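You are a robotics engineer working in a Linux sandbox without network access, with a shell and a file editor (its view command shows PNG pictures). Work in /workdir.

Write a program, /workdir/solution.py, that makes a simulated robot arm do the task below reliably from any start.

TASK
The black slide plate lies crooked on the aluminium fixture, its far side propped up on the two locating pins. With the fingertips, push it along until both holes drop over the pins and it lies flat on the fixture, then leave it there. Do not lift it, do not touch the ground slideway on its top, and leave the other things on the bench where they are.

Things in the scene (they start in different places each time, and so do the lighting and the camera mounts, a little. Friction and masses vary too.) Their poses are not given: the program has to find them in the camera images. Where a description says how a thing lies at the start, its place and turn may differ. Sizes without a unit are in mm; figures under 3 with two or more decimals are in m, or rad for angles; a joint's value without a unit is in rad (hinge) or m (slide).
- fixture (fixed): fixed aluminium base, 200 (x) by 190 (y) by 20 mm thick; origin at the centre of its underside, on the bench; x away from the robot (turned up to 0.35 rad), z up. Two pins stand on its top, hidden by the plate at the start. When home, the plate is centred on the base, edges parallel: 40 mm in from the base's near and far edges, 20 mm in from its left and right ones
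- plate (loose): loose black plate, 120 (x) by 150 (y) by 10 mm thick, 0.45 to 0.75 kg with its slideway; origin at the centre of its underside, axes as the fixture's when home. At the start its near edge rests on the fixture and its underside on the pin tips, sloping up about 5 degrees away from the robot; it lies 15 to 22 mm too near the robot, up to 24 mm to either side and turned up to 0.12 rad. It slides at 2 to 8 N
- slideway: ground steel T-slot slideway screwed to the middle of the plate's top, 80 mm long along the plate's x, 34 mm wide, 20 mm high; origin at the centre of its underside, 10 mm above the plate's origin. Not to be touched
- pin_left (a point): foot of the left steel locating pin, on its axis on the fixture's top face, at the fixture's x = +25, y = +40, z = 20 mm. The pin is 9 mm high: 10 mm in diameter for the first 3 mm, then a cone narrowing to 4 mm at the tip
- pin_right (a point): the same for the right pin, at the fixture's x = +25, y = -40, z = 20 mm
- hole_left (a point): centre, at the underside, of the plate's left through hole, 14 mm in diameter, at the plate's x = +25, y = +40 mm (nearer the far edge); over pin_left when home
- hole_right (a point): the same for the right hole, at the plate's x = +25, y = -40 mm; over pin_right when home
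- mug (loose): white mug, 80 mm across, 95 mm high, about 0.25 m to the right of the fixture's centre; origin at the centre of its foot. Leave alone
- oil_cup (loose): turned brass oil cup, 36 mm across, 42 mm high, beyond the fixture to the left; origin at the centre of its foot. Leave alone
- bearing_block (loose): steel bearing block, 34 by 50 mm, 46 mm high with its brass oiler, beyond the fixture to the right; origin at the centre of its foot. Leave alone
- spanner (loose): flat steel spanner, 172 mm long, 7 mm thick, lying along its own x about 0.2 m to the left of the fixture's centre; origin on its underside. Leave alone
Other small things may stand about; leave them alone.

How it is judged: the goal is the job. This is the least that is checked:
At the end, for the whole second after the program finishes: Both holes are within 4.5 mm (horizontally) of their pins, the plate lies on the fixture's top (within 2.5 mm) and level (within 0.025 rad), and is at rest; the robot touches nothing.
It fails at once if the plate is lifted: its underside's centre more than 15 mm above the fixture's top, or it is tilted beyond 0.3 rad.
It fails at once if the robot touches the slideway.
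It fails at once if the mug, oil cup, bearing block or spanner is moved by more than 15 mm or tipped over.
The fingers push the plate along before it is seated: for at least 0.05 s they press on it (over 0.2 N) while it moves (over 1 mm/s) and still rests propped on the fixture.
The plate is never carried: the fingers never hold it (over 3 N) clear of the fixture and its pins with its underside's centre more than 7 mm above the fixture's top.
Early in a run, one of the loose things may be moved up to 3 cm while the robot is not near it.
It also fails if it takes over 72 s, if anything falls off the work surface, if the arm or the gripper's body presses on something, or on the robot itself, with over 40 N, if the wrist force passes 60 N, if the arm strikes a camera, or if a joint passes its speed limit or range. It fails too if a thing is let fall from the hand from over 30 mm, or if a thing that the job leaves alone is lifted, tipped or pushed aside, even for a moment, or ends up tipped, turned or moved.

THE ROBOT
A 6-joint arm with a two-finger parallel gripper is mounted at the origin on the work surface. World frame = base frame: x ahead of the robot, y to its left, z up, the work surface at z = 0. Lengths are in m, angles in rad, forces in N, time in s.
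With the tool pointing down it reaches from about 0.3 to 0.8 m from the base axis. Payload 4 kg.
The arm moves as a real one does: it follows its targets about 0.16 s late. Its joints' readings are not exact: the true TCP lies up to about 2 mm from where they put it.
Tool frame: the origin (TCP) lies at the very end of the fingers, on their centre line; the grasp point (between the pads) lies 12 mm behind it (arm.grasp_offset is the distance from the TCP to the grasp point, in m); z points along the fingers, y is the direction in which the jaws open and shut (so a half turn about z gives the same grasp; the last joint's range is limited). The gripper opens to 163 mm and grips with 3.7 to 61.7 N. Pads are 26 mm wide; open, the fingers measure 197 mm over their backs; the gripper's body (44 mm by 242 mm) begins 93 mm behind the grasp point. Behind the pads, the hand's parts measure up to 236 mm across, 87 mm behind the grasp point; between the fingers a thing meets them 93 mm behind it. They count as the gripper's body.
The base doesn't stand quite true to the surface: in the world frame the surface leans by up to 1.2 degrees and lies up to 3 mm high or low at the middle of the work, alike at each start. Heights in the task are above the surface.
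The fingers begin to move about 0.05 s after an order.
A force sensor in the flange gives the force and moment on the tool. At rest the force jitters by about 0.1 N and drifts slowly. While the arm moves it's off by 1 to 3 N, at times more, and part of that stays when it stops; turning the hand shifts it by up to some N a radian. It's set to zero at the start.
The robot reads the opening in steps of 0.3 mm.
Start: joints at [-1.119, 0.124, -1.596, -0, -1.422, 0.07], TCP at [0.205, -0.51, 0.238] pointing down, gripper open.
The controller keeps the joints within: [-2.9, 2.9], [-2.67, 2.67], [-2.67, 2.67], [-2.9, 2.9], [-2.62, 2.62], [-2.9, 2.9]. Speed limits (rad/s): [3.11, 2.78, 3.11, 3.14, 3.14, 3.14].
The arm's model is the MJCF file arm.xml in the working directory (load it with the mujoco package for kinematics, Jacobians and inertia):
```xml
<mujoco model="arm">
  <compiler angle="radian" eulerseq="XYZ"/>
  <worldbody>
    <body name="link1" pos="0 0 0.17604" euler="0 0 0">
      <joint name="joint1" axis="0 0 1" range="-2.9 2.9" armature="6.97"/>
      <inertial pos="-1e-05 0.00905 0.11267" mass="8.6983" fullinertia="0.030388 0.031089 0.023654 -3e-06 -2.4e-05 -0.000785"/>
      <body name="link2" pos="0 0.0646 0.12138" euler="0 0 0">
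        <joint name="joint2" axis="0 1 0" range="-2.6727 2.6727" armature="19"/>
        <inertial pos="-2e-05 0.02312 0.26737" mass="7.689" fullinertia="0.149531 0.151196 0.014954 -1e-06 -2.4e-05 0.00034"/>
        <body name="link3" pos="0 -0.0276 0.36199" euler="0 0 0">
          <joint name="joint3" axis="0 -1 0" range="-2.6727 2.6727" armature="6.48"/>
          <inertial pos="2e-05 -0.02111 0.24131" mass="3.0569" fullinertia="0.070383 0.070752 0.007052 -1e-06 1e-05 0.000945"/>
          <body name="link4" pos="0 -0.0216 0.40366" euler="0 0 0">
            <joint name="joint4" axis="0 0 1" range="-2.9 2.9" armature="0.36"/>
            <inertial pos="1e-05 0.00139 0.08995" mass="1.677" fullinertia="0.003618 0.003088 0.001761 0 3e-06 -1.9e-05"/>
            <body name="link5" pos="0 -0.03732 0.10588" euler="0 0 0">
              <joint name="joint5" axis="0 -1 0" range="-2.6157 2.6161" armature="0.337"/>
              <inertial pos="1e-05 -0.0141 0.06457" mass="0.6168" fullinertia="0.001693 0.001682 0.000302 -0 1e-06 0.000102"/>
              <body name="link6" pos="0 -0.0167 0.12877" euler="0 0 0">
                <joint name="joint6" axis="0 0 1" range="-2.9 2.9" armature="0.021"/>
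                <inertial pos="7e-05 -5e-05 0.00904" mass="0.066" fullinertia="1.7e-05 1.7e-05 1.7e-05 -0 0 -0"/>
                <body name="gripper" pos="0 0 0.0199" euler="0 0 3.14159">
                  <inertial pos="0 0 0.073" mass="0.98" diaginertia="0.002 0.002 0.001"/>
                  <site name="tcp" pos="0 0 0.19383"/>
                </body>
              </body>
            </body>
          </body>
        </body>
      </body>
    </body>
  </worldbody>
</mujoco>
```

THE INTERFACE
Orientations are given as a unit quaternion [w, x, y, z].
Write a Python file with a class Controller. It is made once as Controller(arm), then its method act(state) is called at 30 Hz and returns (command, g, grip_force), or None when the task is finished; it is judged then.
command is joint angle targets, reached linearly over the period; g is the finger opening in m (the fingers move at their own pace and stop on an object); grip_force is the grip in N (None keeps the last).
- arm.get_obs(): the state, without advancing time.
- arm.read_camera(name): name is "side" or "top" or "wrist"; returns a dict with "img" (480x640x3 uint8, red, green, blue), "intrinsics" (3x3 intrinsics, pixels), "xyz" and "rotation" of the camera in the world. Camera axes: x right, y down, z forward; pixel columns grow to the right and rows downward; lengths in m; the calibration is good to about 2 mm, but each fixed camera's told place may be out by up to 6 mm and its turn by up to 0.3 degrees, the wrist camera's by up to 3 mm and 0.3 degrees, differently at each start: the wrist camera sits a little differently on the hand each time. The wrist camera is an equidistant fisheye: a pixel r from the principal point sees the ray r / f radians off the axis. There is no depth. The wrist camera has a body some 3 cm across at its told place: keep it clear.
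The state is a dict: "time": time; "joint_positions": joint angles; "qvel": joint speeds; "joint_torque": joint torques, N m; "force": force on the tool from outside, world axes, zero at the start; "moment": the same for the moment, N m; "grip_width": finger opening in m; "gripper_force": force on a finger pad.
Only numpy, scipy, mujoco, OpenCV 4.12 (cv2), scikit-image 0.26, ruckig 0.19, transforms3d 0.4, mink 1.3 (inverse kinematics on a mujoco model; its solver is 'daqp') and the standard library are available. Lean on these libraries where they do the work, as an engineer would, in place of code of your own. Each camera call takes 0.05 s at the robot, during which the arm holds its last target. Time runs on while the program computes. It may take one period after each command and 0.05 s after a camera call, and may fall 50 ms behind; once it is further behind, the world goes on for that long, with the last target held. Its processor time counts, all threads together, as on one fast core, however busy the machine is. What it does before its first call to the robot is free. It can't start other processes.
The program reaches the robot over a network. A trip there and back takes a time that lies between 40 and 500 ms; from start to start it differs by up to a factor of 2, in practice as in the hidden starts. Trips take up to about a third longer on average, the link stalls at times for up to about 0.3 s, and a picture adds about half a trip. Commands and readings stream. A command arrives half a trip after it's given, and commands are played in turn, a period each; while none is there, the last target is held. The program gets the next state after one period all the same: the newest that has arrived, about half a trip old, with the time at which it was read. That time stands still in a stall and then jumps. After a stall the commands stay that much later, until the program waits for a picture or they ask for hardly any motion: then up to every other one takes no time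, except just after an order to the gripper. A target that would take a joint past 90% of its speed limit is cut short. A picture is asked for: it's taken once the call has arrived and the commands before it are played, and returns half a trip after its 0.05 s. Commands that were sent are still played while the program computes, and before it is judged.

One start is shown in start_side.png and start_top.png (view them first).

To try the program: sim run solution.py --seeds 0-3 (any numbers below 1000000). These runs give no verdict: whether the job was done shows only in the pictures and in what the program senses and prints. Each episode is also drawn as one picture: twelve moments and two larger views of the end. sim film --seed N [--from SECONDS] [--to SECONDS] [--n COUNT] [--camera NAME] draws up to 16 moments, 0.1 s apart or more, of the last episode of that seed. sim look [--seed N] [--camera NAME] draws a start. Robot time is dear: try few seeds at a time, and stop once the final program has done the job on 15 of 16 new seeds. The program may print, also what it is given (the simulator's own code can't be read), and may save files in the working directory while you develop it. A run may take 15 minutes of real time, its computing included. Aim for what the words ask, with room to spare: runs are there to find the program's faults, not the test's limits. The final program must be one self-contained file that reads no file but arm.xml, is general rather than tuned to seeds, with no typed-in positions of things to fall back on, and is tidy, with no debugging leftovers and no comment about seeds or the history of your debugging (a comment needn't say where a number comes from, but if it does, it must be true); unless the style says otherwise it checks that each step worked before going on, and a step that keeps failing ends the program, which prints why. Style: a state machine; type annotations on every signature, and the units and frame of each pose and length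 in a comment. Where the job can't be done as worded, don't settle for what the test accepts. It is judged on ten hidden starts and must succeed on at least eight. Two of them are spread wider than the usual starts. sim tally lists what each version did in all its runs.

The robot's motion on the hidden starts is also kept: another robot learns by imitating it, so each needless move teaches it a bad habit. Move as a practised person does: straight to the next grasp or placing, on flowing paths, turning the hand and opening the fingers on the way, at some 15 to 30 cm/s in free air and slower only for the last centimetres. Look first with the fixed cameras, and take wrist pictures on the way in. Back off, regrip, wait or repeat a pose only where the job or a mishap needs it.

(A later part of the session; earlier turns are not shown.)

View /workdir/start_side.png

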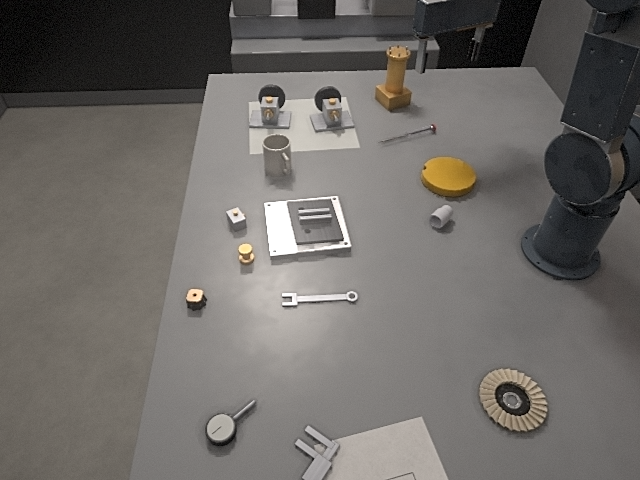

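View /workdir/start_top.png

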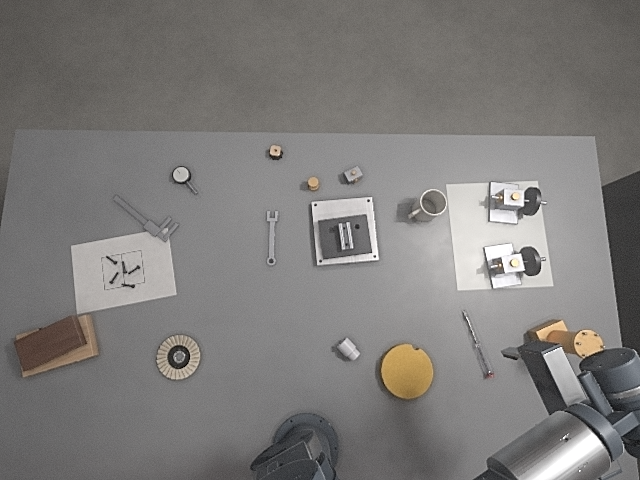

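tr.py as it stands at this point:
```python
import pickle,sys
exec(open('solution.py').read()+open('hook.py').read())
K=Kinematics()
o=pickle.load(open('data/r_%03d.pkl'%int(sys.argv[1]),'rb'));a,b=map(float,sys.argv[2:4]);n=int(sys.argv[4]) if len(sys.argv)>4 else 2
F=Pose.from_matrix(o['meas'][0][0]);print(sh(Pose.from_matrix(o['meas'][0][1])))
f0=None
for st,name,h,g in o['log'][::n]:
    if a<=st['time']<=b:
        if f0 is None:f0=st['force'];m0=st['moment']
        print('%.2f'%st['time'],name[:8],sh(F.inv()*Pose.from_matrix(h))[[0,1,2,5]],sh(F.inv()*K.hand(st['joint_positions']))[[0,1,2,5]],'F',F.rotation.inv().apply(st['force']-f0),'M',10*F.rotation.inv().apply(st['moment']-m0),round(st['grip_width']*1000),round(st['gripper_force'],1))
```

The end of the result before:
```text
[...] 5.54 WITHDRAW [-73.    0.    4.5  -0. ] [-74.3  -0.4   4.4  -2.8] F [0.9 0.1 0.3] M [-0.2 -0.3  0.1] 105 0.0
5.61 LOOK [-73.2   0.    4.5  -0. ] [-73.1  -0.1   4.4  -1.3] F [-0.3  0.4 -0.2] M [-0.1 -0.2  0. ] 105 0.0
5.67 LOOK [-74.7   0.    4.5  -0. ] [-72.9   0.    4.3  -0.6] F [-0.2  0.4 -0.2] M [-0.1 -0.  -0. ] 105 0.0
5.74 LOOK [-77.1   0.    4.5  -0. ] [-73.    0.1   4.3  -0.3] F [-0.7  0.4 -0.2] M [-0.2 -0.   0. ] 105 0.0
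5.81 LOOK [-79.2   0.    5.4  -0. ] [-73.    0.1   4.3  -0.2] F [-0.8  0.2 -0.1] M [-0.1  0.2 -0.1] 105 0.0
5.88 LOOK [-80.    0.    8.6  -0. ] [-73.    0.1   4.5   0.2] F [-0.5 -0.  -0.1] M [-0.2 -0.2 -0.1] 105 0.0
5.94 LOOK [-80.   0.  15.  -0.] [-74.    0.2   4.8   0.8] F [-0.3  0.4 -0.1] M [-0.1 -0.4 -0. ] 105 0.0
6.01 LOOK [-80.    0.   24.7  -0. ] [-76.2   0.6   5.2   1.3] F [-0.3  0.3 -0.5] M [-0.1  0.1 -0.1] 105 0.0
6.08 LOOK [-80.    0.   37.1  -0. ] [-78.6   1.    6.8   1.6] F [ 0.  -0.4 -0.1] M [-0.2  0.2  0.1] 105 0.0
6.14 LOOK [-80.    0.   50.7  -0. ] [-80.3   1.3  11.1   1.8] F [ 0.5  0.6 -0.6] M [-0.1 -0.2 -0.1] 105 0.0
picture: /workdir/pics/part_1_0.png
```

```bash
cd /workdir; python tr.py 2 14.4 15.6 1;python tr.py 1 8.7 9.8 1; python tr.py 1 4 7
```

View /workdir/pics/part_1_0.png

```text
[-16.1  19.9   6.4  -1.1 -97.8  55.3]
14.42 PUSH_HOM [-97.2   7.    6.4 -89.8] [-97.6   6.9  31.8 -89.2] F [0. 0. 0.] M [0. 0. 0.] 105 0.0
14.45 PUSH_HOM [-97.2   7.    5.2 -89.8] [-97.4   6.9  27.9 -89.3] F [-0.6 -0.1 -0.3] M [ 0.  -0.   0.2] 105 0.0
14.48 PUSH_HOM [-97.2   7.    4.6 -89.8] [-97.2   7.   24.1 -89.4] F [-0.7  0.   0.5] M [ 0.2 -0.  -0.2] 105 0.0
14.52 PUSH_HOM [-97.2   7.    4.4 -89.8] [-97.2   7.   20.3 -89.5] F [-0.5  0.4  0.4] M [ 0.2 -0.1  0.1] 105 0.0
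14.55 PUSH_HOM [-97.2   7.    4.4 -89.8] [-97.2   6.9  16.6 -89.5] F [-0.2 -0.2 -0.4] M [ 0. -0. -0.] 105 0.0
14.58 WITHDRAW [-97.2   7.    4.4 -89.8] [-97.4   6.8  13.3 -89.5] F [ 0.2  0.3 -1.3] M [ 0.1 -0.   0.1] 105 0.0
14.62 WITHDRAW [-97.    7.    4.4 -89.8] [-97.7   6.6  10.3 -89.6] F [-0.3 -0.6 -0.5] M [ 0.2  0.  -0.1] 105 0.0
14.65 WITHDRAW [-96.5   6.9   4.3 -89.8] [-97.9   6.5   8.  -89.6] F [-0.5 -0.5 -0.7] M [-0.1 -0.1  0.1] 105 0.0
14.68 WITHDRAW [-95.5   6.9   4.3 -89.8] [-98.    6.4   6.3 -89.7] F [-0.8  0.1 -0.7] M [0.3 0.2 0.2] 105 0.0
14.72 WITHDRAW [-94.4   6.8   4.3 -89.8] [-98.    6.4   5.2 -89.7] F [-0.5 -0.5 -0.4] M [0.  0.  0.2] 105 0.0
14.75 WITHDRAW [-93.1   6.6   4.3 -89.8] [-97.9   6.4   4.7 -89.7] F [-0.6 -0.6 -0.4] M [-0.1  0.3  0. ] 105 0.0
14.78 WITHDRAW [-92.    6.5   4.3 -89.8] [-97.6   6.5   4.5 -89.7] F [-0.4 -0.   0.2] M [ 0.1 -0.1 -0. ] 105 0.0
14.82 WITHDRAW [-91.    6.4   4.3 -89.6] [-97.4   6.6   4.5 -89.7] F [-0.5 -0.1  0.1] M [ 0.1  0.2 -0. ] 105 0.0
14.85 WITHDRAW [-90.2   6.3   4.3 -88.4] [-97.3   6.6   4.4 -89.9] F [-0.3 -0.3  0.2] M [ 0.1 -0.1 -0.1] 105 0.0
14.88 WITHDRAW [-89.4   6.    4.3 -85.1] [-97.3   6.3   4.2 -90.3] F [-0.6 -0.6 -0.3] M [-0.1  0.1 -0.1] 105 0.0
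14.92 WITHDRAW [-88.3   5.7   4.3 -79.8] [-97.1   6.    3.9 -90.6] F [-7.   4.3  8.7] M [ 4.8 14.9 -4.5] 105 4.7
14.95 WITHDRAW [-87.1   5.2   4.3 -73.6] [-97.    6.    3.9 -91.9] F [-15.3   4.5  19.1] M [-2.1 31.3 -9.3] 105 9.6
14.98 WITHDRAW [-85.9   4.7   4.3 -67.2] [-96.8   6.    3.9 -92.9] F [-16.3   2.9  15.8] M [-3.8 32.5 -9.5] 105 8.2
15.02 WITHDRAW [-84.6   4.3   4.3 -60.9] [-95.8   6.    3.9 -91.7] F [-10.3  -0.6   9.7] M [-6.4 20.4 -6.1] 105 5.0
15.05 LOOK [-94.8   5.9   3.9 -92. ] [-94.8   5.9   3.9 -92. ] F [-18.    2.5  19.2] M [ -4.8  37.6 -11.3] 105 9.4
15.08 LOOK [-95.    5.9   3.9 -92. ] [-94.1   5.7   3.8 -90. ] F [-19.7   5.5  20.3] M [ -1.4  39.7 -11.7] 105 10.1
15.12 LOOK [-95.5   6.    3.9 -92. ] [-93.6   5.5   3.8 -87.6] F [-22.8   5.9  23.8] M [ -2.1  47.3 -14.2] 105 11.8
15.15 LOOK [-96.5   6.1   4.  -92. ] [-93.1   5.3   3.8 -83.9] F [-24.8   5.9  24.3] M [ -2.6  49.3 -14.5] 105 12.2
15.18 LOOK [-97.6   6.2   4.1 -92. ] [-92.4   5.1   3.8 -82.5] F [-22.9   5.3  24.7] M [ -4.2  48.5 -15. ] 105 12.3
15.22 LOOK [-98.9   6.3   4.2 -92. ] [-92.4   5.1   3.8 -83.4] F [-19.4   5.9  23.9] M [ -2.1  40.6 -12. ] 105 11.9
15.25 LOOK [-100.1    6.4    4.5  -92. ] [-92.3   5.1   3.9 -85.1] F [-10.    5.7  11.7] M [ 4.9 20.4 -5.6] 105 5.7
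15.28 LOOK [-101.     6.5    5.2  -92. ] [-92.1   5.1   3.9 -87.9] F [-6.   3.4 10.8] M [ 0.2 12.2 -3.4] 105 5.4
15.32 LOOK [-101.5    6.5    6.4  -92. ] [-92.1   5.1   4.  -89.8] F [-0.2  0.5  9.7] M [-4.2 -0.5  0.4] 105 4.9
15.35 LOOK [-101.7    6.6    8.4  -92. ] [-92.1   5.2   4.1 -91. ] F [ 4.5 -1.2  4.2] M [-4.  -9.2  2.8] 105 2.1
15.38 LOOK [-101.7    6.6   11.2  -92. ] [-92.7   5.2   4.1 -93.3] F [ 2.8 -0.6  2.7] M [-1.5 -6.4  1.8] 105 1.5
15.42 LOOK [-101.7    6.5   14.9  -92. ] [-94.1   5.    4.1 -94.9] F [ 1.4 -0.5  2.4] M [-0.7 -4.3  1.3] 105 1.0
15.45 LOOK [-101.7    6.5   19.3  -92. ] [-95.8   4.8   4.1 -96. ] F [0.8 0.6 1. ] M [-0.2 -1.6  0.5] 105 0.4
15.48 LOOK [-101.7    6.5   24.6  -92. ] [-97.6   4.7   4.2 -96.5] F [-1.2 -0.5  0.1] M [0.  0.2 0.2] 105 0.0
15.52 LOOK [-101.7    6.5   30.5  -92. ] [-99.    4.8   4.6 -96.3] F [-1.2 -1.1 -0.6] M [-0.3  0.4  0. ] 105 0.0
15.55 LOOK [-101.7    6.5   37.   -92. ] [-100.     5.1    5.7  -95.9] F [-0.1 -1.1 -1.5] M [-0.  -0.1  0.1] 105 0.0
15.58 LOOK [-101.7    6.5   43.7  -92. ] [-101.     5.2    7.4  -95.5] F [ 0.1 -0.8 -1.1] M [ 0.1 -0.1 -0.1] 105 0.0
[ -17.4   10.7    6.4    4.   -94.7 -111.5]
8.71 PUSH_HOM [ -97.9    9.8    6.9 -122.3] [ -98.5   10.4   32.4 -120.4] F [0. 0. 0.] M [0. 0. 0.] 105 0.0
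8.73 PUSH_HOM [ -97.9    9.8    5.7 -122.3] [ -98.3   10.3   29.5 -120.7] F [ 0.9  0.2 -0.3] M [ 0.1  0.  -0.3] 105 0.0
8.78 PUSH_HOM [ -97.9    9.8    5.1 -122.3] [ -98.    10.3   24.6 -121.1] F [-0.1 -0.4  1. ] M [0.  0.1 0. ] 105 0.0
8.80 PUSH_HOM [ -97.9    9.8    4.9 -122.3] [ -98.    10.2   21.7 -121.3] F [ 0.  -0.1  1.8] M [0.  0.1 0. ] 105 0.0
8.84 PUSH_HOM [ -97.9    9.8    4.9 -122.3] [ -98.1   10.1   17.1 -121.6] F [-0.9 -0.3  1.8] M [-0.2  0.2 -0.2] 105 0.0
8.87 WITHDRAW [ -97.8    9.8    4.9 -122.3] [ -98.2   10.    14.5 -121.7] F [-0.5  0.3  1.5] M [-0.1  0.3 -0.1] 105 0.0
8.91 WITHDRAW [ -97.6    9.8    4.9 -122.3] [ -98.5    9.7   10.8 -121.9] F [-0.8 -0.1  0.7] M [-0. -0.  0.] 105 0.0
8.94 WITHDRAW [ -97.1    9.7    4.9 -122.3] [ -98.8    9.6    8.5 -122.1] F [-0.8  0.2  0.2] M [-0.   0.3  0. ] 105 0.0
8.97 WITHDRAW [ -96.2    9.6    4.9 -122.3] [ -98.9    9.5    7.1 -122.1] F [-0.8  0.   0.1] M [-0.1  0.4  0.1] 105 0.0
9.00 WITHDRAW [ -95.     9.5    4.9 -122.3] [ -98.9    9.4    5.9 -122.2] F [-1.   0.   0.8] M [ 0.   0.2 -0.1] 105 0.0
9.03 WITHDRAW [ -93.8    9.3    4.9 -122.3] [ -98.8    9.5    5.3 -122.2] F [-1.2 -0.   0.4] M [-0.1  0.1  0.1] 105 0.0
9.07 WITHDRAW [ -92.6    9.2    4.9 -122.3] [ -98.5    9.6    5.1 -122.3] F [-0.4 -0.2  1.1] M [ 0.1  0.1 -0. ] 105 0.0
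9.10 WITHDRAW [ -91.7    9.1    4.9 -122.1] [ -98.3    9.6    5.  -122.5] F [-0.7  0.3  1.2] M [ 0.   0.2 -0.2] 105 0.0
9.13 WITHDRAW [ -90.9    8.9    4.9 -120.7] [ -98.     9.6    5.  -122.8] F [-0.6  0.   1.1] M [ 0.1  0.1 -0. ] 105 0.0
9.18 WITHDRAW [ -90.1    8.6    4.8 -117. ] [ -98.     9.2    4.7 -123.3] F [-0.6  0.2  1. ] M [-0.1  0.2  0.2] 105 0.0
9.20 WITHDRAW [ -89.2    8.1    4.8 -110.8] [ -97.9    9.1    4.5 -122.8] F [-4.7  4.   7.9] M [13.7  8.2  2.5] 105 3.9
9.23 LOOK [ -97.7    9.1    4.4 -120.5] [ -97.7    9.1    4.4 -120.5] F [-17.   -2.3  26.2] M [11.3 34.3 10.4] 105 12.5
9.27 LOOK [ -97.9    9.1    4.4 -120.5] [ -97.6    9.1    4.4 -119.8] F [-20.2   0.9  24.9] M [17.7 40.8 12.3] 105 11.9
9.30 LOOK [ -98.4    9.2    4.4 -120.5] [ -97.5    9.     4.4 -118.6] F [-25.1   1.4  27.5] M [20.5 50.9 15.3] 105 13.2
9.34 LOOK [ -99.4    9.3    4.5 -120.5] [ -97.3    9.     4.4 -115.9] F [-31.    2.4  37.4] M [27.7 62.6 18.7] 105 17.9
9.37 LOOK [-100.5    9.4    4.6 -120.5] [ -97.2    9.     4.4 -114.7] F [-33.2   2.1  40.8] M [29.5 66.8 19.9] 105 19.7
9.40 LOOK [-101.8    9.6    4.7 -120.5] [ -97.3    9.     4.4 -114.9] F [-29.9   1.1  40.5] M [26.9 59.5 17.6] 105 19.4
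9.44 LOOK [-103.     9.7    5.  -120.5] [ -97.3    9.     4.5 -116.8] F [-17.7   5.3  18.7] M [21.8 35.5 11.6] 105 8.5
9.47 LOOK [-103.9    9.8    5.7 -120.5] [ -97.2    9.     4.4 -119.3] F [-14.6   1.2  15.7] M [11.5 29.9  9.7] 105 7.1
9.51 LOOK [-104.4    9.9    7.  -120.5] [ -97.4    9.     4.4 -121.5] F [-10.2   4.2  15.1] M [18.7 20.   6.9] 105 6.8
9.53 LOOK [-104.6    9.9    9.  -120.5] [ -97.5    9.     4.3 -123.3] F [-5.3  1.1 11.1] M [ 9.3 10.3  3.7] 105 4.8
9.57 LOOK [-104.6    9.9   11.8 -120.5] [ -97.8    9.1    4.3 -126.2] F [ 2.1 -2.1  3.9] M [-3.2 -4.8 -0.8] 105 1.4
9.61 LOOK [-104.6    9.9   15.4 -120.5] [ -98.6    9.1    4.4 -126.7] F [1.5 0.1 2.6] M [-0.5 -3.3  0.7] 105 0.6
9.63 LOOK [-104.6    9.9   19.8 -120.5] [ -99.5    9.1    4.4 -127.5] F [-0.2 -0.4  1.1] M [-0.4 -0.1 -0.1] 105 0.0
9.68 LOOK [-104.6    9.9   25.1 -120.5] [-101.     9.1    4.7 -127.5] F [-0.7  0.5  1.1] M [-0.1  0.4 -0.2] 105 0.0
9.70 LOOK [-104.6    9.9   31.  -120.5] [-101.7    9.1    5.1 -127. ] F [ 0.2 -0.   0.8] M [-0.1  0.2  0. ] 105 0.0
9.74 LOOK [-104.6    9.9   37.5 -120.5] [-103.1    9.1    6.4 -125.9] F [ 0.3  0.1 -0.3] M [-0.   0.3  0.1] 105 0.0
9.78 LOOK [-104.6    9.9   44.2 -120.5] [-104.1    9.     8.2 -125.1] F [-0.6 -0.5 -0.1] M [ 0.1  0.3 -0.1] 105 0.0
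[ -17.4   10.7    6.4    4.   -94.7 -111.5]
4.00 CHECK_SI [ -17.4   10.7   25.5 -111.5] [ -24.    13.1   55.6 -109.4] F [0. 0. 0.] M [0. 0. 0.] 163 0.0
4.08 CHECK_SI [ -17.4   10.7   17.1 -111.5] [ -20.9   11.9   46.2 -110.8] F [ 0.9 -1.2 -0.3] M [-0.1 -0.2  0.2] 163 0.0
4.13 CHECK_SI [ -17.4   10.7   10.5 -111.5] [ -19.1   11.3   39.4 -111.5] F [-1.2 -1.9 -0.4] M [ 0.1  0.2 -0.1] 163 0.0
4.20 CHECK_SI [ -17.4   10.7    7.  -111.5] [ -16.6   11.6   32.8 -111.8] F [-1.1 -0.9  0.7] M [ 0.1 -0.2 -0. ] 163 0.0
4.28 CHECK_SI [ -17.4   10.4    6.  -111.5] [ -15.    11.9   25.  -111.6] F [ 0.3 -0.7  0.7] M [ 0.2 -0.3  0. ] 163 0.0
4.33 CHECK_SI [ -17.5    8.6    6.  -111.5] [ -15.4   11.7   18.5 -111.6] F [ 0.7 -0.7 -0.4] M [ 0.2 -0.3  0.2] 163 0.0
4.41 CHECK_SI [ -17.6    6.1    6.  -111.5] [ -16.9   11.    11.3 -111.4] F [-1.  -1.2 -0.4] M [-0.   0.1 -0.1] 163 0.0
4.47 CHECK_SI [ -17.7    3.4    6.  -111.5] [ -17.8   10.5    7.9 -111.2] F [-1.1 -0.4 -0.4] M [ 0.3  0.2 -0. ] 163 0.0
4.53 CHECK_SI [ -17.8    0.8    6.  -111.5] [ -17.9    9.6    6.5 -110.8] F [-1.3 -0.8  0.4] M [0.2 0.1 0.1] 163 0.0
4.60 CHECK_SI [ -18.    -1.8    6.  -111.5] [ -17.7    7.9    5.8 -110.7] F [-0.2 -0.7  0.4] M [ 0.1 -0.1  0.1] 163 0.0
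4.67 CHECK_SI [ -18.1   -4.4    6.  -111.5] [ -17.8    5.2    5.4 -111.1] F [-0.4 -1.1  0.5] M [ 0.2  0.1 -0.1] 163 0.0
4.74 CHECK_SI [ -18.1   -6.2    6.  -111.5] [ -17.8    2.7    5.3 -111.3] F [-0.1  0.1 -0.2] M [2.1 0.1 0.3] 163 0.5
4.81 CHECK_SI [ -18.1   -6.5    6.  -111.5] [ -18.     0.     5.6 -111.5] F [-0.3  1.  -1.1] M [2.3 0.3 0.2] 163 0.5
4.87 CHECK_SI [ -18.1   -6.2    6.  -111.5] [ -18.    -2.2    5.8 -111.7] F [-0.4  0.1 -0.6] M [1.9 0.3 0.3] 163 0.5
4.93 CHECK_SI [ -17.9   -4.5    6.  -111.5] [ -18.1   -4.4    6.  -112.1] F [-0.8 -0.5 -1. ] M [1.2 0.4 0.2] 163 0.4
5.00 CHECK_SI [ -17.9   -1.9    6.  -111.5] [ -18.2   -5.7    6.1 -112.4] F [-0.8 -0.1 -1.7] M [1.1 0.2 0.1] 163 0.4
5.08 CHECK_SI [ -19.7   -0.     6.  -111.5] [ -18.1   -6.1    6.1 -112.5] F [-0.7  0.2 -0.8] M [1.3 0.1 0.1] 163 0.3
5.14 CHECK_SI [ -24.8    0.8    5.9 -111.5] [ -18.2   -6.1    6.1 -112.7] F [-0.6 -0.1 -0.4] M [ 1.2  0.5 -0. ] 163 0.3
5.21 CHECK_SI [ -32.9    1.7    5.7 -111.5] [ -18.2   -5.7    6.1 -114.5] F [-0.5 -1.7 -0.2] M [-0.  -0.1 -0.1] 163 0.0
5.27 CHECK_SI [ -42.5    2.8    5.5 -111.5] [ -18.7   -4.1    6.2 -114.8] F [-0.  -1.3 -0.2] M [ 0.  -0.2 -0. ] 163 0.0
5.34 CHECK_SI [ -52.3    3.9    5.3 -111.5] [ -20.9   -1.5    5.9 -114.3] F [ 0.3 -1.2  0. ] M [ 0.2 -0.8  0.2] 163 0.0
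5.41 CHECK_SI [ -62.1    5.     5.2 -111.5] [ -26.9    0.1    5.2 -113.6] F [-0.6 -0.1  0. ] M [ 0.2 -0.8 -0.1] 163 0.0
5.47 CHECK_SI [ -71.9    6.1    5.  -111.5] [ -34.8    1.1    4.7 -112.9] F [-0.1 -1.6 -0.3] M [ 0.3 -0.3  0.2] 163 0.0
5.54 CHECK_SI [ -81.5    7.2    4.8 -111.5] [ -45.8    2.2    4.7 -112.1] F [-1.6 -1.6  0.4] M [ 0.2  0.1 -0.1] 163 0.0
5.60 CHECK_SI [ -89.6    8.1    4.6 -111.5] [ -54.2    3.2    4.9 -111.8] F [-0.7 -0.2  0.2] M [0.3 0.1 0.2] 163 0.0
5.67 CHECK_SI [ -94.7    8.6    4.5 -111.5] [ -63.7    4.5    5.2 -111.6] F [ 0.2 -1.6 -0.9] M [ 0.2 -0.1  0. ] 163 0.0
5.73 CHECK_SI [ -96.6    8.9    4.5 -111.5] [ -73.1    5.6    5.2 -111.3] F [ 0.4 -1.8  0.2] M [ 0.3  0.3 -0. ] 163 0.0
5.81 CHECK_SI [ -96.9    8.9    4.5 -111.5] [ -83.1    6.6    5.1 -110.8] F [-0.6 -1.  -0.9] M [0.2 0.2 0.2] 163 0.0
5.88 CHECK_SI [ -96.9    8.9    4.5 -111.5] [ -90.     7.3    5.1 -110.2] F [-0.5 -1.9  0.2] M [0.2 0.7 0.1] 163 0.0
5.94 CHECK_SI [ -96.9    8.9    4.5 -111.5] [ -94.     8.     5.3 -109.9] F [-1.3 -1.2 -0.1] M [0.1 0.5 0. ] 163 0.0
6.01 NARROW [ -96.9    8.9    4.5 -111.5] [ -95.4    8.4    5.3 -110. ] F [-0.8 -1.1  0.1] M [0.3 0.2 0.2] 163 0.0
6.22 NARROW [ -96.9    8.9    4.5 -111.5] [ -95.6    8.7    5.2 -111.2] F [-0.3 -0.9  0.1] M [0.1 0.  0.1] 143 0.0
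6.28 WITHDRAW [ -96.9    8.9    4.5 -111.6] [ -95.9    8.7    5.  -111.2] F [-0.2 -1.2 -0.3] M [ 0.1 -0.  -0.1] 132 0.0
6.35 WITHDRAW [ -96.1    9.     4.5 -113.7] [ -96.2    8.6    4.8 -111.2] F [-0.2 -0.9 -0. ] M [0.2 0.  0.2] 119 0.0
6.42 WITHDRAW [ -94.1    9.1    4.7 -119.3] [ -96.5    8.5    4.6 -111.1] F [-0.  -1.4 -0.3] M [0.3 0.1 0.2] 108 0.0
6.49 WITHDRAW [ -92.     9.3    4.8 -124.7] [ -96.5    8.5    4.6 -111.2] F [-0.3 -1.   0.5] M [1.1 0.  0. ] 106 0.1
6.55 WITHDRAW [ -90.4    9.     4.8 -121.4] [ -96.6    8.6    4.5 -112.2] F [-0.3  0.4  2.1] M [5.3 0.8 0.3] 105 1.2
6.62 LOOK [ -96.6    8.7    4.4 -113. ] [ -96.5    8.7    4.4 -113. ] F [-12.1  -6.2  26.2] M [ 8.  23.9  7.4] 105 13.3
6.68 LOOK [ -97.3    8.8    4.4 -113. ] [ -96.5    8.8    4.5 -113.6] F [-17.4  -7.9  27.3] M [ 4.1 35.  10.8] 105 13.9
6.75 LOOK [ -99.4    9.     4.6 -113. ] [ -96.4    9.     4.6 -112.2] F [-23.2  -8.1  38.1] M [ 9.3 48.2 14.6] 104 19.1
6.83 LOOK [-101.8    9.3    5.  -113. ] [ -96.4    9.     4.6 -111.8] F [-13.   -9.5  24.8] M [-1.5 26.7  7.8] 104 12.3
6.89 LOOK [-103.3    9.5    6.9 -113. ] [ -96.6    8.9    4.5 -113.4] F [-3.9 -9.6 18.9] M [-6.3  8.6  2.6] 105 9.3
6.96 LOOK [-103.5    9.5   11.7 -113. ] [ -97.     9.1    4.5 -115.9] F [ 3.7 -4.5  5.2] M [-4.5 -8.2 -2.4] 105 2.6
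```

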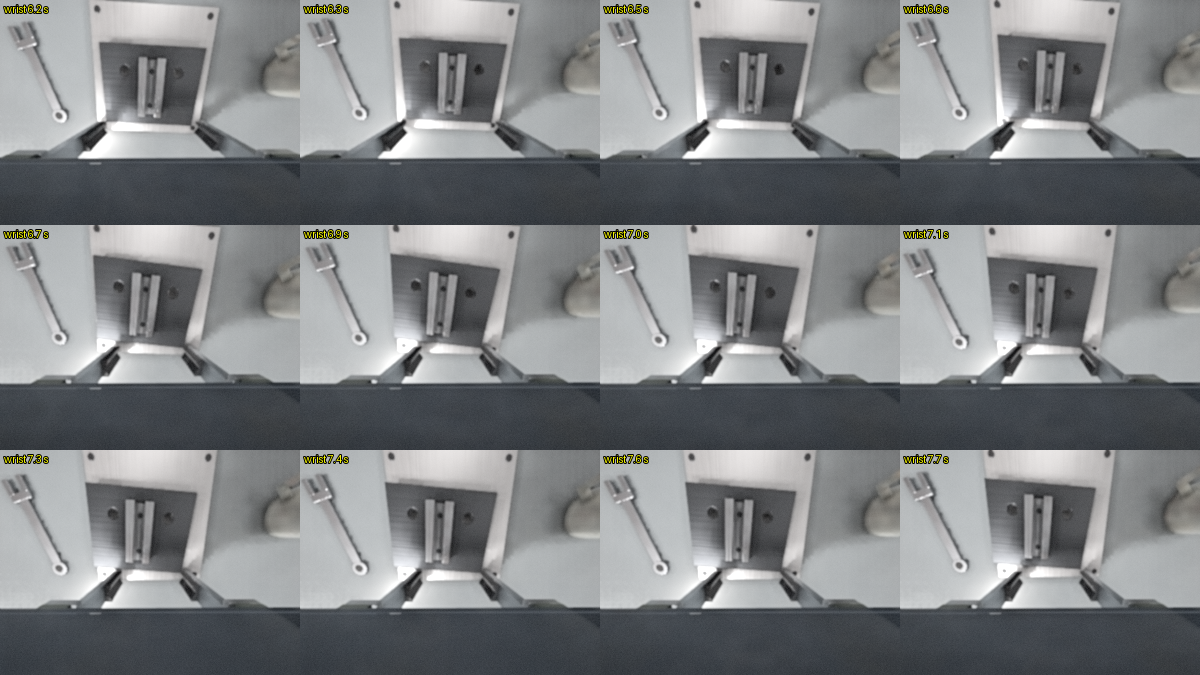

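```bash
cd /workdir; cat > hook2.py <<'E'
_B2=Controller
class Controller(_B2):
    def __init__(s,arm):
        super().__init__(arm); s.g=s.run()
    def act(s,st):
        s.obs=st; s.log.append((st,'',s.hand.as_matrix(),s.opening))
        r=next(s.g,None)
        if r is None:
            pickle.dump(dict(log=s.log,shots=s.arm.shots,meas=s.meas,touch=s.touch),open('data/t_%d.pkl'%_t.time_ns(),'wb'))
        return r
    def play(s):
        while s.queue:
            s.hand,s.opening=s.queue.popleft(); s.joints=s.kinematics.joints(s.hand,s.joints); yield s.joints,s.opening,GRIP
    def run(s):
        s.survey(); yield from s.play()
        s.measure(); F=s.fixture
        s.move([Leg(F*pose(x=-.106,z=.04),.2)],.105); s.hold(.2,.105); yield from s.play()
        s.measure()
        s.move([Leg(F*pose(x=-.106,z=.008),.1)],.105); s.hold(.4,.105); yield from s.play()
        f0=s.obs['force'].copy();m0=s.obs['moment'].copy();z=.008
        while s.obs['force'][2]-f0[2]<2.5 and z>-.003:
            z-=.00012; s.queue.append((F*pose(x=-.106,z=z),.105)); yield from s.play()
        h=s.kinematics.hand(s.obs['joint_positions']); df=s.obs['force']-f0; dm=F.rotation.inv().apply(s.obs['moment']-m0)
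        s.touch=(h.as_matrix(),df,dm); print('touch',sh(F.inv()*h),sh(h),df,10*dm)
        s.move([Leg(F*pose(x=-.106,z=z+.006),.1)],.105); s.hold(.2,.105); yield from s.play()
        s.measure()
E
cat solution.py hook.py hook2.py > dev2.py; sim run dev2.py --seeds 3-8 | grep -v drawn
```

```text
seed 3: ran (8.99 s, 0.26 s of it while the program computed)
  peaks (forces smoothed over 0.04 s; joint_speed as a share of its limit): {'wrist_N': 14.53, 'joint_speed': 0.2}
  printed:
    t3.11 SURVEY True fix [528.7  -4.1  17.5   3.9  12.2  53.8] plate [-21.4  -3.4   5.3   1.  -74.5 -81.4] [1.0, 1.0, 1.0, 0.95, 0.95] cpu 0.13
    t4.33 SURVEY True fix [529.4  -4.2  17.7   3.7  12.3  55.1] plate [ -21.8   -3.4    6.6    0.8 -100.1  -81. ] [1.0, 0.32, 0.86] cpu 0.13
    touch [-106.     0.     4.1    0.1   -0.1   -0.1] [423.   -9.8  23.    4.   12.1  53.7] [-1.4  0.9  4.9] [-1.9  1.7 -0.4]
    t7.42 SURVEY True fix [529.5  -4.1  17.6   3.1  12.7  55.5] plate [-25.3  -3.1   5.8   1.3 -92.5 -83.7] [0.99, 0.4, 0.85] cpu 0.12
seed 4: ran (9.55 s, 0.06 s of it while the program computed)
  peaks (forces smoothed over 0.04 s; joint_speed as a share of its limit): {'wrist_N': 10.06, 'joint_speed': 0.21}
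  printed:
    t3.56 SURVEY True fix [ 604.8  112.2   16.7   -4.8   17.4 -295.6] plate [-18.7  -6.3   5.4   0.6 -78.8  -1.4] [1.0, 1.0, 1.0, 0.99, 0.97] cpu 0.15
    t4.78 SURVEY True fix [ 605.2  112.2   16.3   -4.5   17.8 -294.6] plate [ -18.9   -6.3    6.7    0.6 -100.2   -0.9] [1.0, 0.37, 0.97] cpu 0.11
    touch [-106.     0.     3.6    0.1   -0.    -0.3] [ 503.5  143.    22.2   -4.7   17.4 -295.9] [-0.9 -0.2  2.7] [-1.8  0.7 -0.3]
    t8.05 SURVEY True fix [ 605.4  112.3   16.4   -4.3   18.  -294.3] plate [-22.9  -6.3   6.2   0.3 -96.1  -0.4] [1.0, 0.41, 0.74] cpu 0.08
seed 5: ran (9.56 s, 0.2 s of it while the program computed)
  peaks (forces smoothed over 0.04 s; joint_speed as a share of its limit): {'wrist_N': 12.82, 'joint_speed': 0.23}
  printed:
    t3.78 SURVEY True fix [ 528.4  173.5   18.2    3.2   12.4 -153. ] plate [ -21.4   -5.6    6.1    0.9  -93.8 -110.6] [0.8, 0.97, 0.97, 0.8, 0.87] cpu 0.16
    t5.05 SURVEY True fix [ 529.   173.3   18.2    3.1   12.8 -154.5] plate [ -22.    -5.4    6.2    1.2  -96.7 -107.5] [0.9, 0.89, 0.91] cpu 0.10
    touch [-105.9   -0.     4.4    0.    -0.1    0. ] [ 423.7  189.7   23.9    3.2   12.3 -153. ] [ 0.2 -0.1  2.7] [-1.7  0.8 -0.1]
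    t8.03 SURVEY True fix [ 528.9  173.4   18.3    3.    13.6 -155.9] plate [ -21.8   -5.3    6.4    0.3  -98.7 -107. ] [0.88, 0.43, 0.93] cpu 0.08
seed 6: ran (9.01 s, 0.16 s of it while the program computed)
  peaks (forces smoothed over 0.04 s; joint_speed as a share of its limit): {'wrist_N': 13.6, 'joint_speed': 0.23}
  printed:
    t3.16 SURVEY True fix [477.7  46.1  18.6   0.2  18.2 -89.9] plate [-15.    6.4   6.1   1.  -92.7 -41.7] [1.0, 1.0, 1.0, 0.98, 0.99] cpu 0.13
    t4.35 SURVEY True fix [478.   46.   18.4   0.6  17.9 -89.9] plate [ -15.1    6.5    6.6    0.3 -101.7  -41.1] [1.0, 0.44, 0.96] cpu 0.12
    touch [-106.    -0.     3.5   -0.    -0.     0. ] [372.2  55.6  24.1   0.2  18.1 -89.8] [-0.1  0.2  2.6] [-1.5  0.8 -0.3]
    t7.49 SURVEY True fix [478.3  46.2  18.6   0.7  17.2 -89.9] plate [-15.2   6.4   6.5   0.8 -97.9 -42.5] [1.0, 0.47, 1.0] cpu 0.13
seed 7: ran (9.62 s, 0.05 s of it while the program computed)
  peaks (forces smoothed over 0.04 s; joint_speed as a share of its limit): {'wrist_N': 11.56, 'joint_speed': 0.23}
  printed:
    t3.80 SURVEY True fix [ 571.1  202.1   17.8   -4.5   15.2 -193.8] plate [-20.5  17.9   4.8  -0.4 -73.1  77.6] [0.93, 1.0, 0.89, 0.96, 0.96] cpu 0.15
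    t5.00 SURVEY True fix [ 571.5  202.4   17.4   -4.3   15.5 -193.3] plate [-20.2  17.8   6.2  -1.3 -93.4  73.9] [0.77, 0.37, 0.93] cpu 0.10
    touch [-106.1    0.1    3.6    0.1   -0.     0.1] [ 467.1  222.6   23.    -4.5   15.2 -193.7] [-1.2 -0.5  5.6] [1.6 2.3 0.5]
    t8.15 SURVEY True fix [ 571.7  202.6   17.5   -4.2   15.9 -193.3] plate [-26.4  17.3   5.6  -0.5 -89.   76.1] [0.75, 0.4, 0.87] cpu 0.10
seed 8: ran (9.58 s, 0.07 s of it while the program computed)
  peaks (forces smoothed over 0.04 s; joint_speed as a share of its limit): {'wrist_N': 15.07, 'joint_speed': 0.22}
  printed:
    t3.38 SURVEY True fix [530.2 100.2  18.3   0.8  15.4 200.5] plate [-15.8  -5.3   6.1  -1.3 -95.4 -31.4] [1.0, 0.99, 1.0, 0.71, 0.85] cpu 0.17
    t4.79 SURVEY True fix [530.4 100.2  18.    0.8  15.9 200.5] plate [-15.9  -5.4   6.3  -0.7 -97.7 -32. ] [1.0, 0.49, 0.82] cpu 0.10
    touch [-106.     0.1    3.4    0.1   -0.     0.2] [426.4  79.2  23.3   0.9  15.4 200.8] [-0.6 -0.2  4.5] [2.7 1.5 0.4]
    t8.05 SURVEY True fix [530.6 100.5  18.    1.   16.1 201.6] plate [-16.1  -5.5   6.3   0.1 -96.7 -33.6] [1.0, 0.53, 0.86] cpu 0.08
6 run
```

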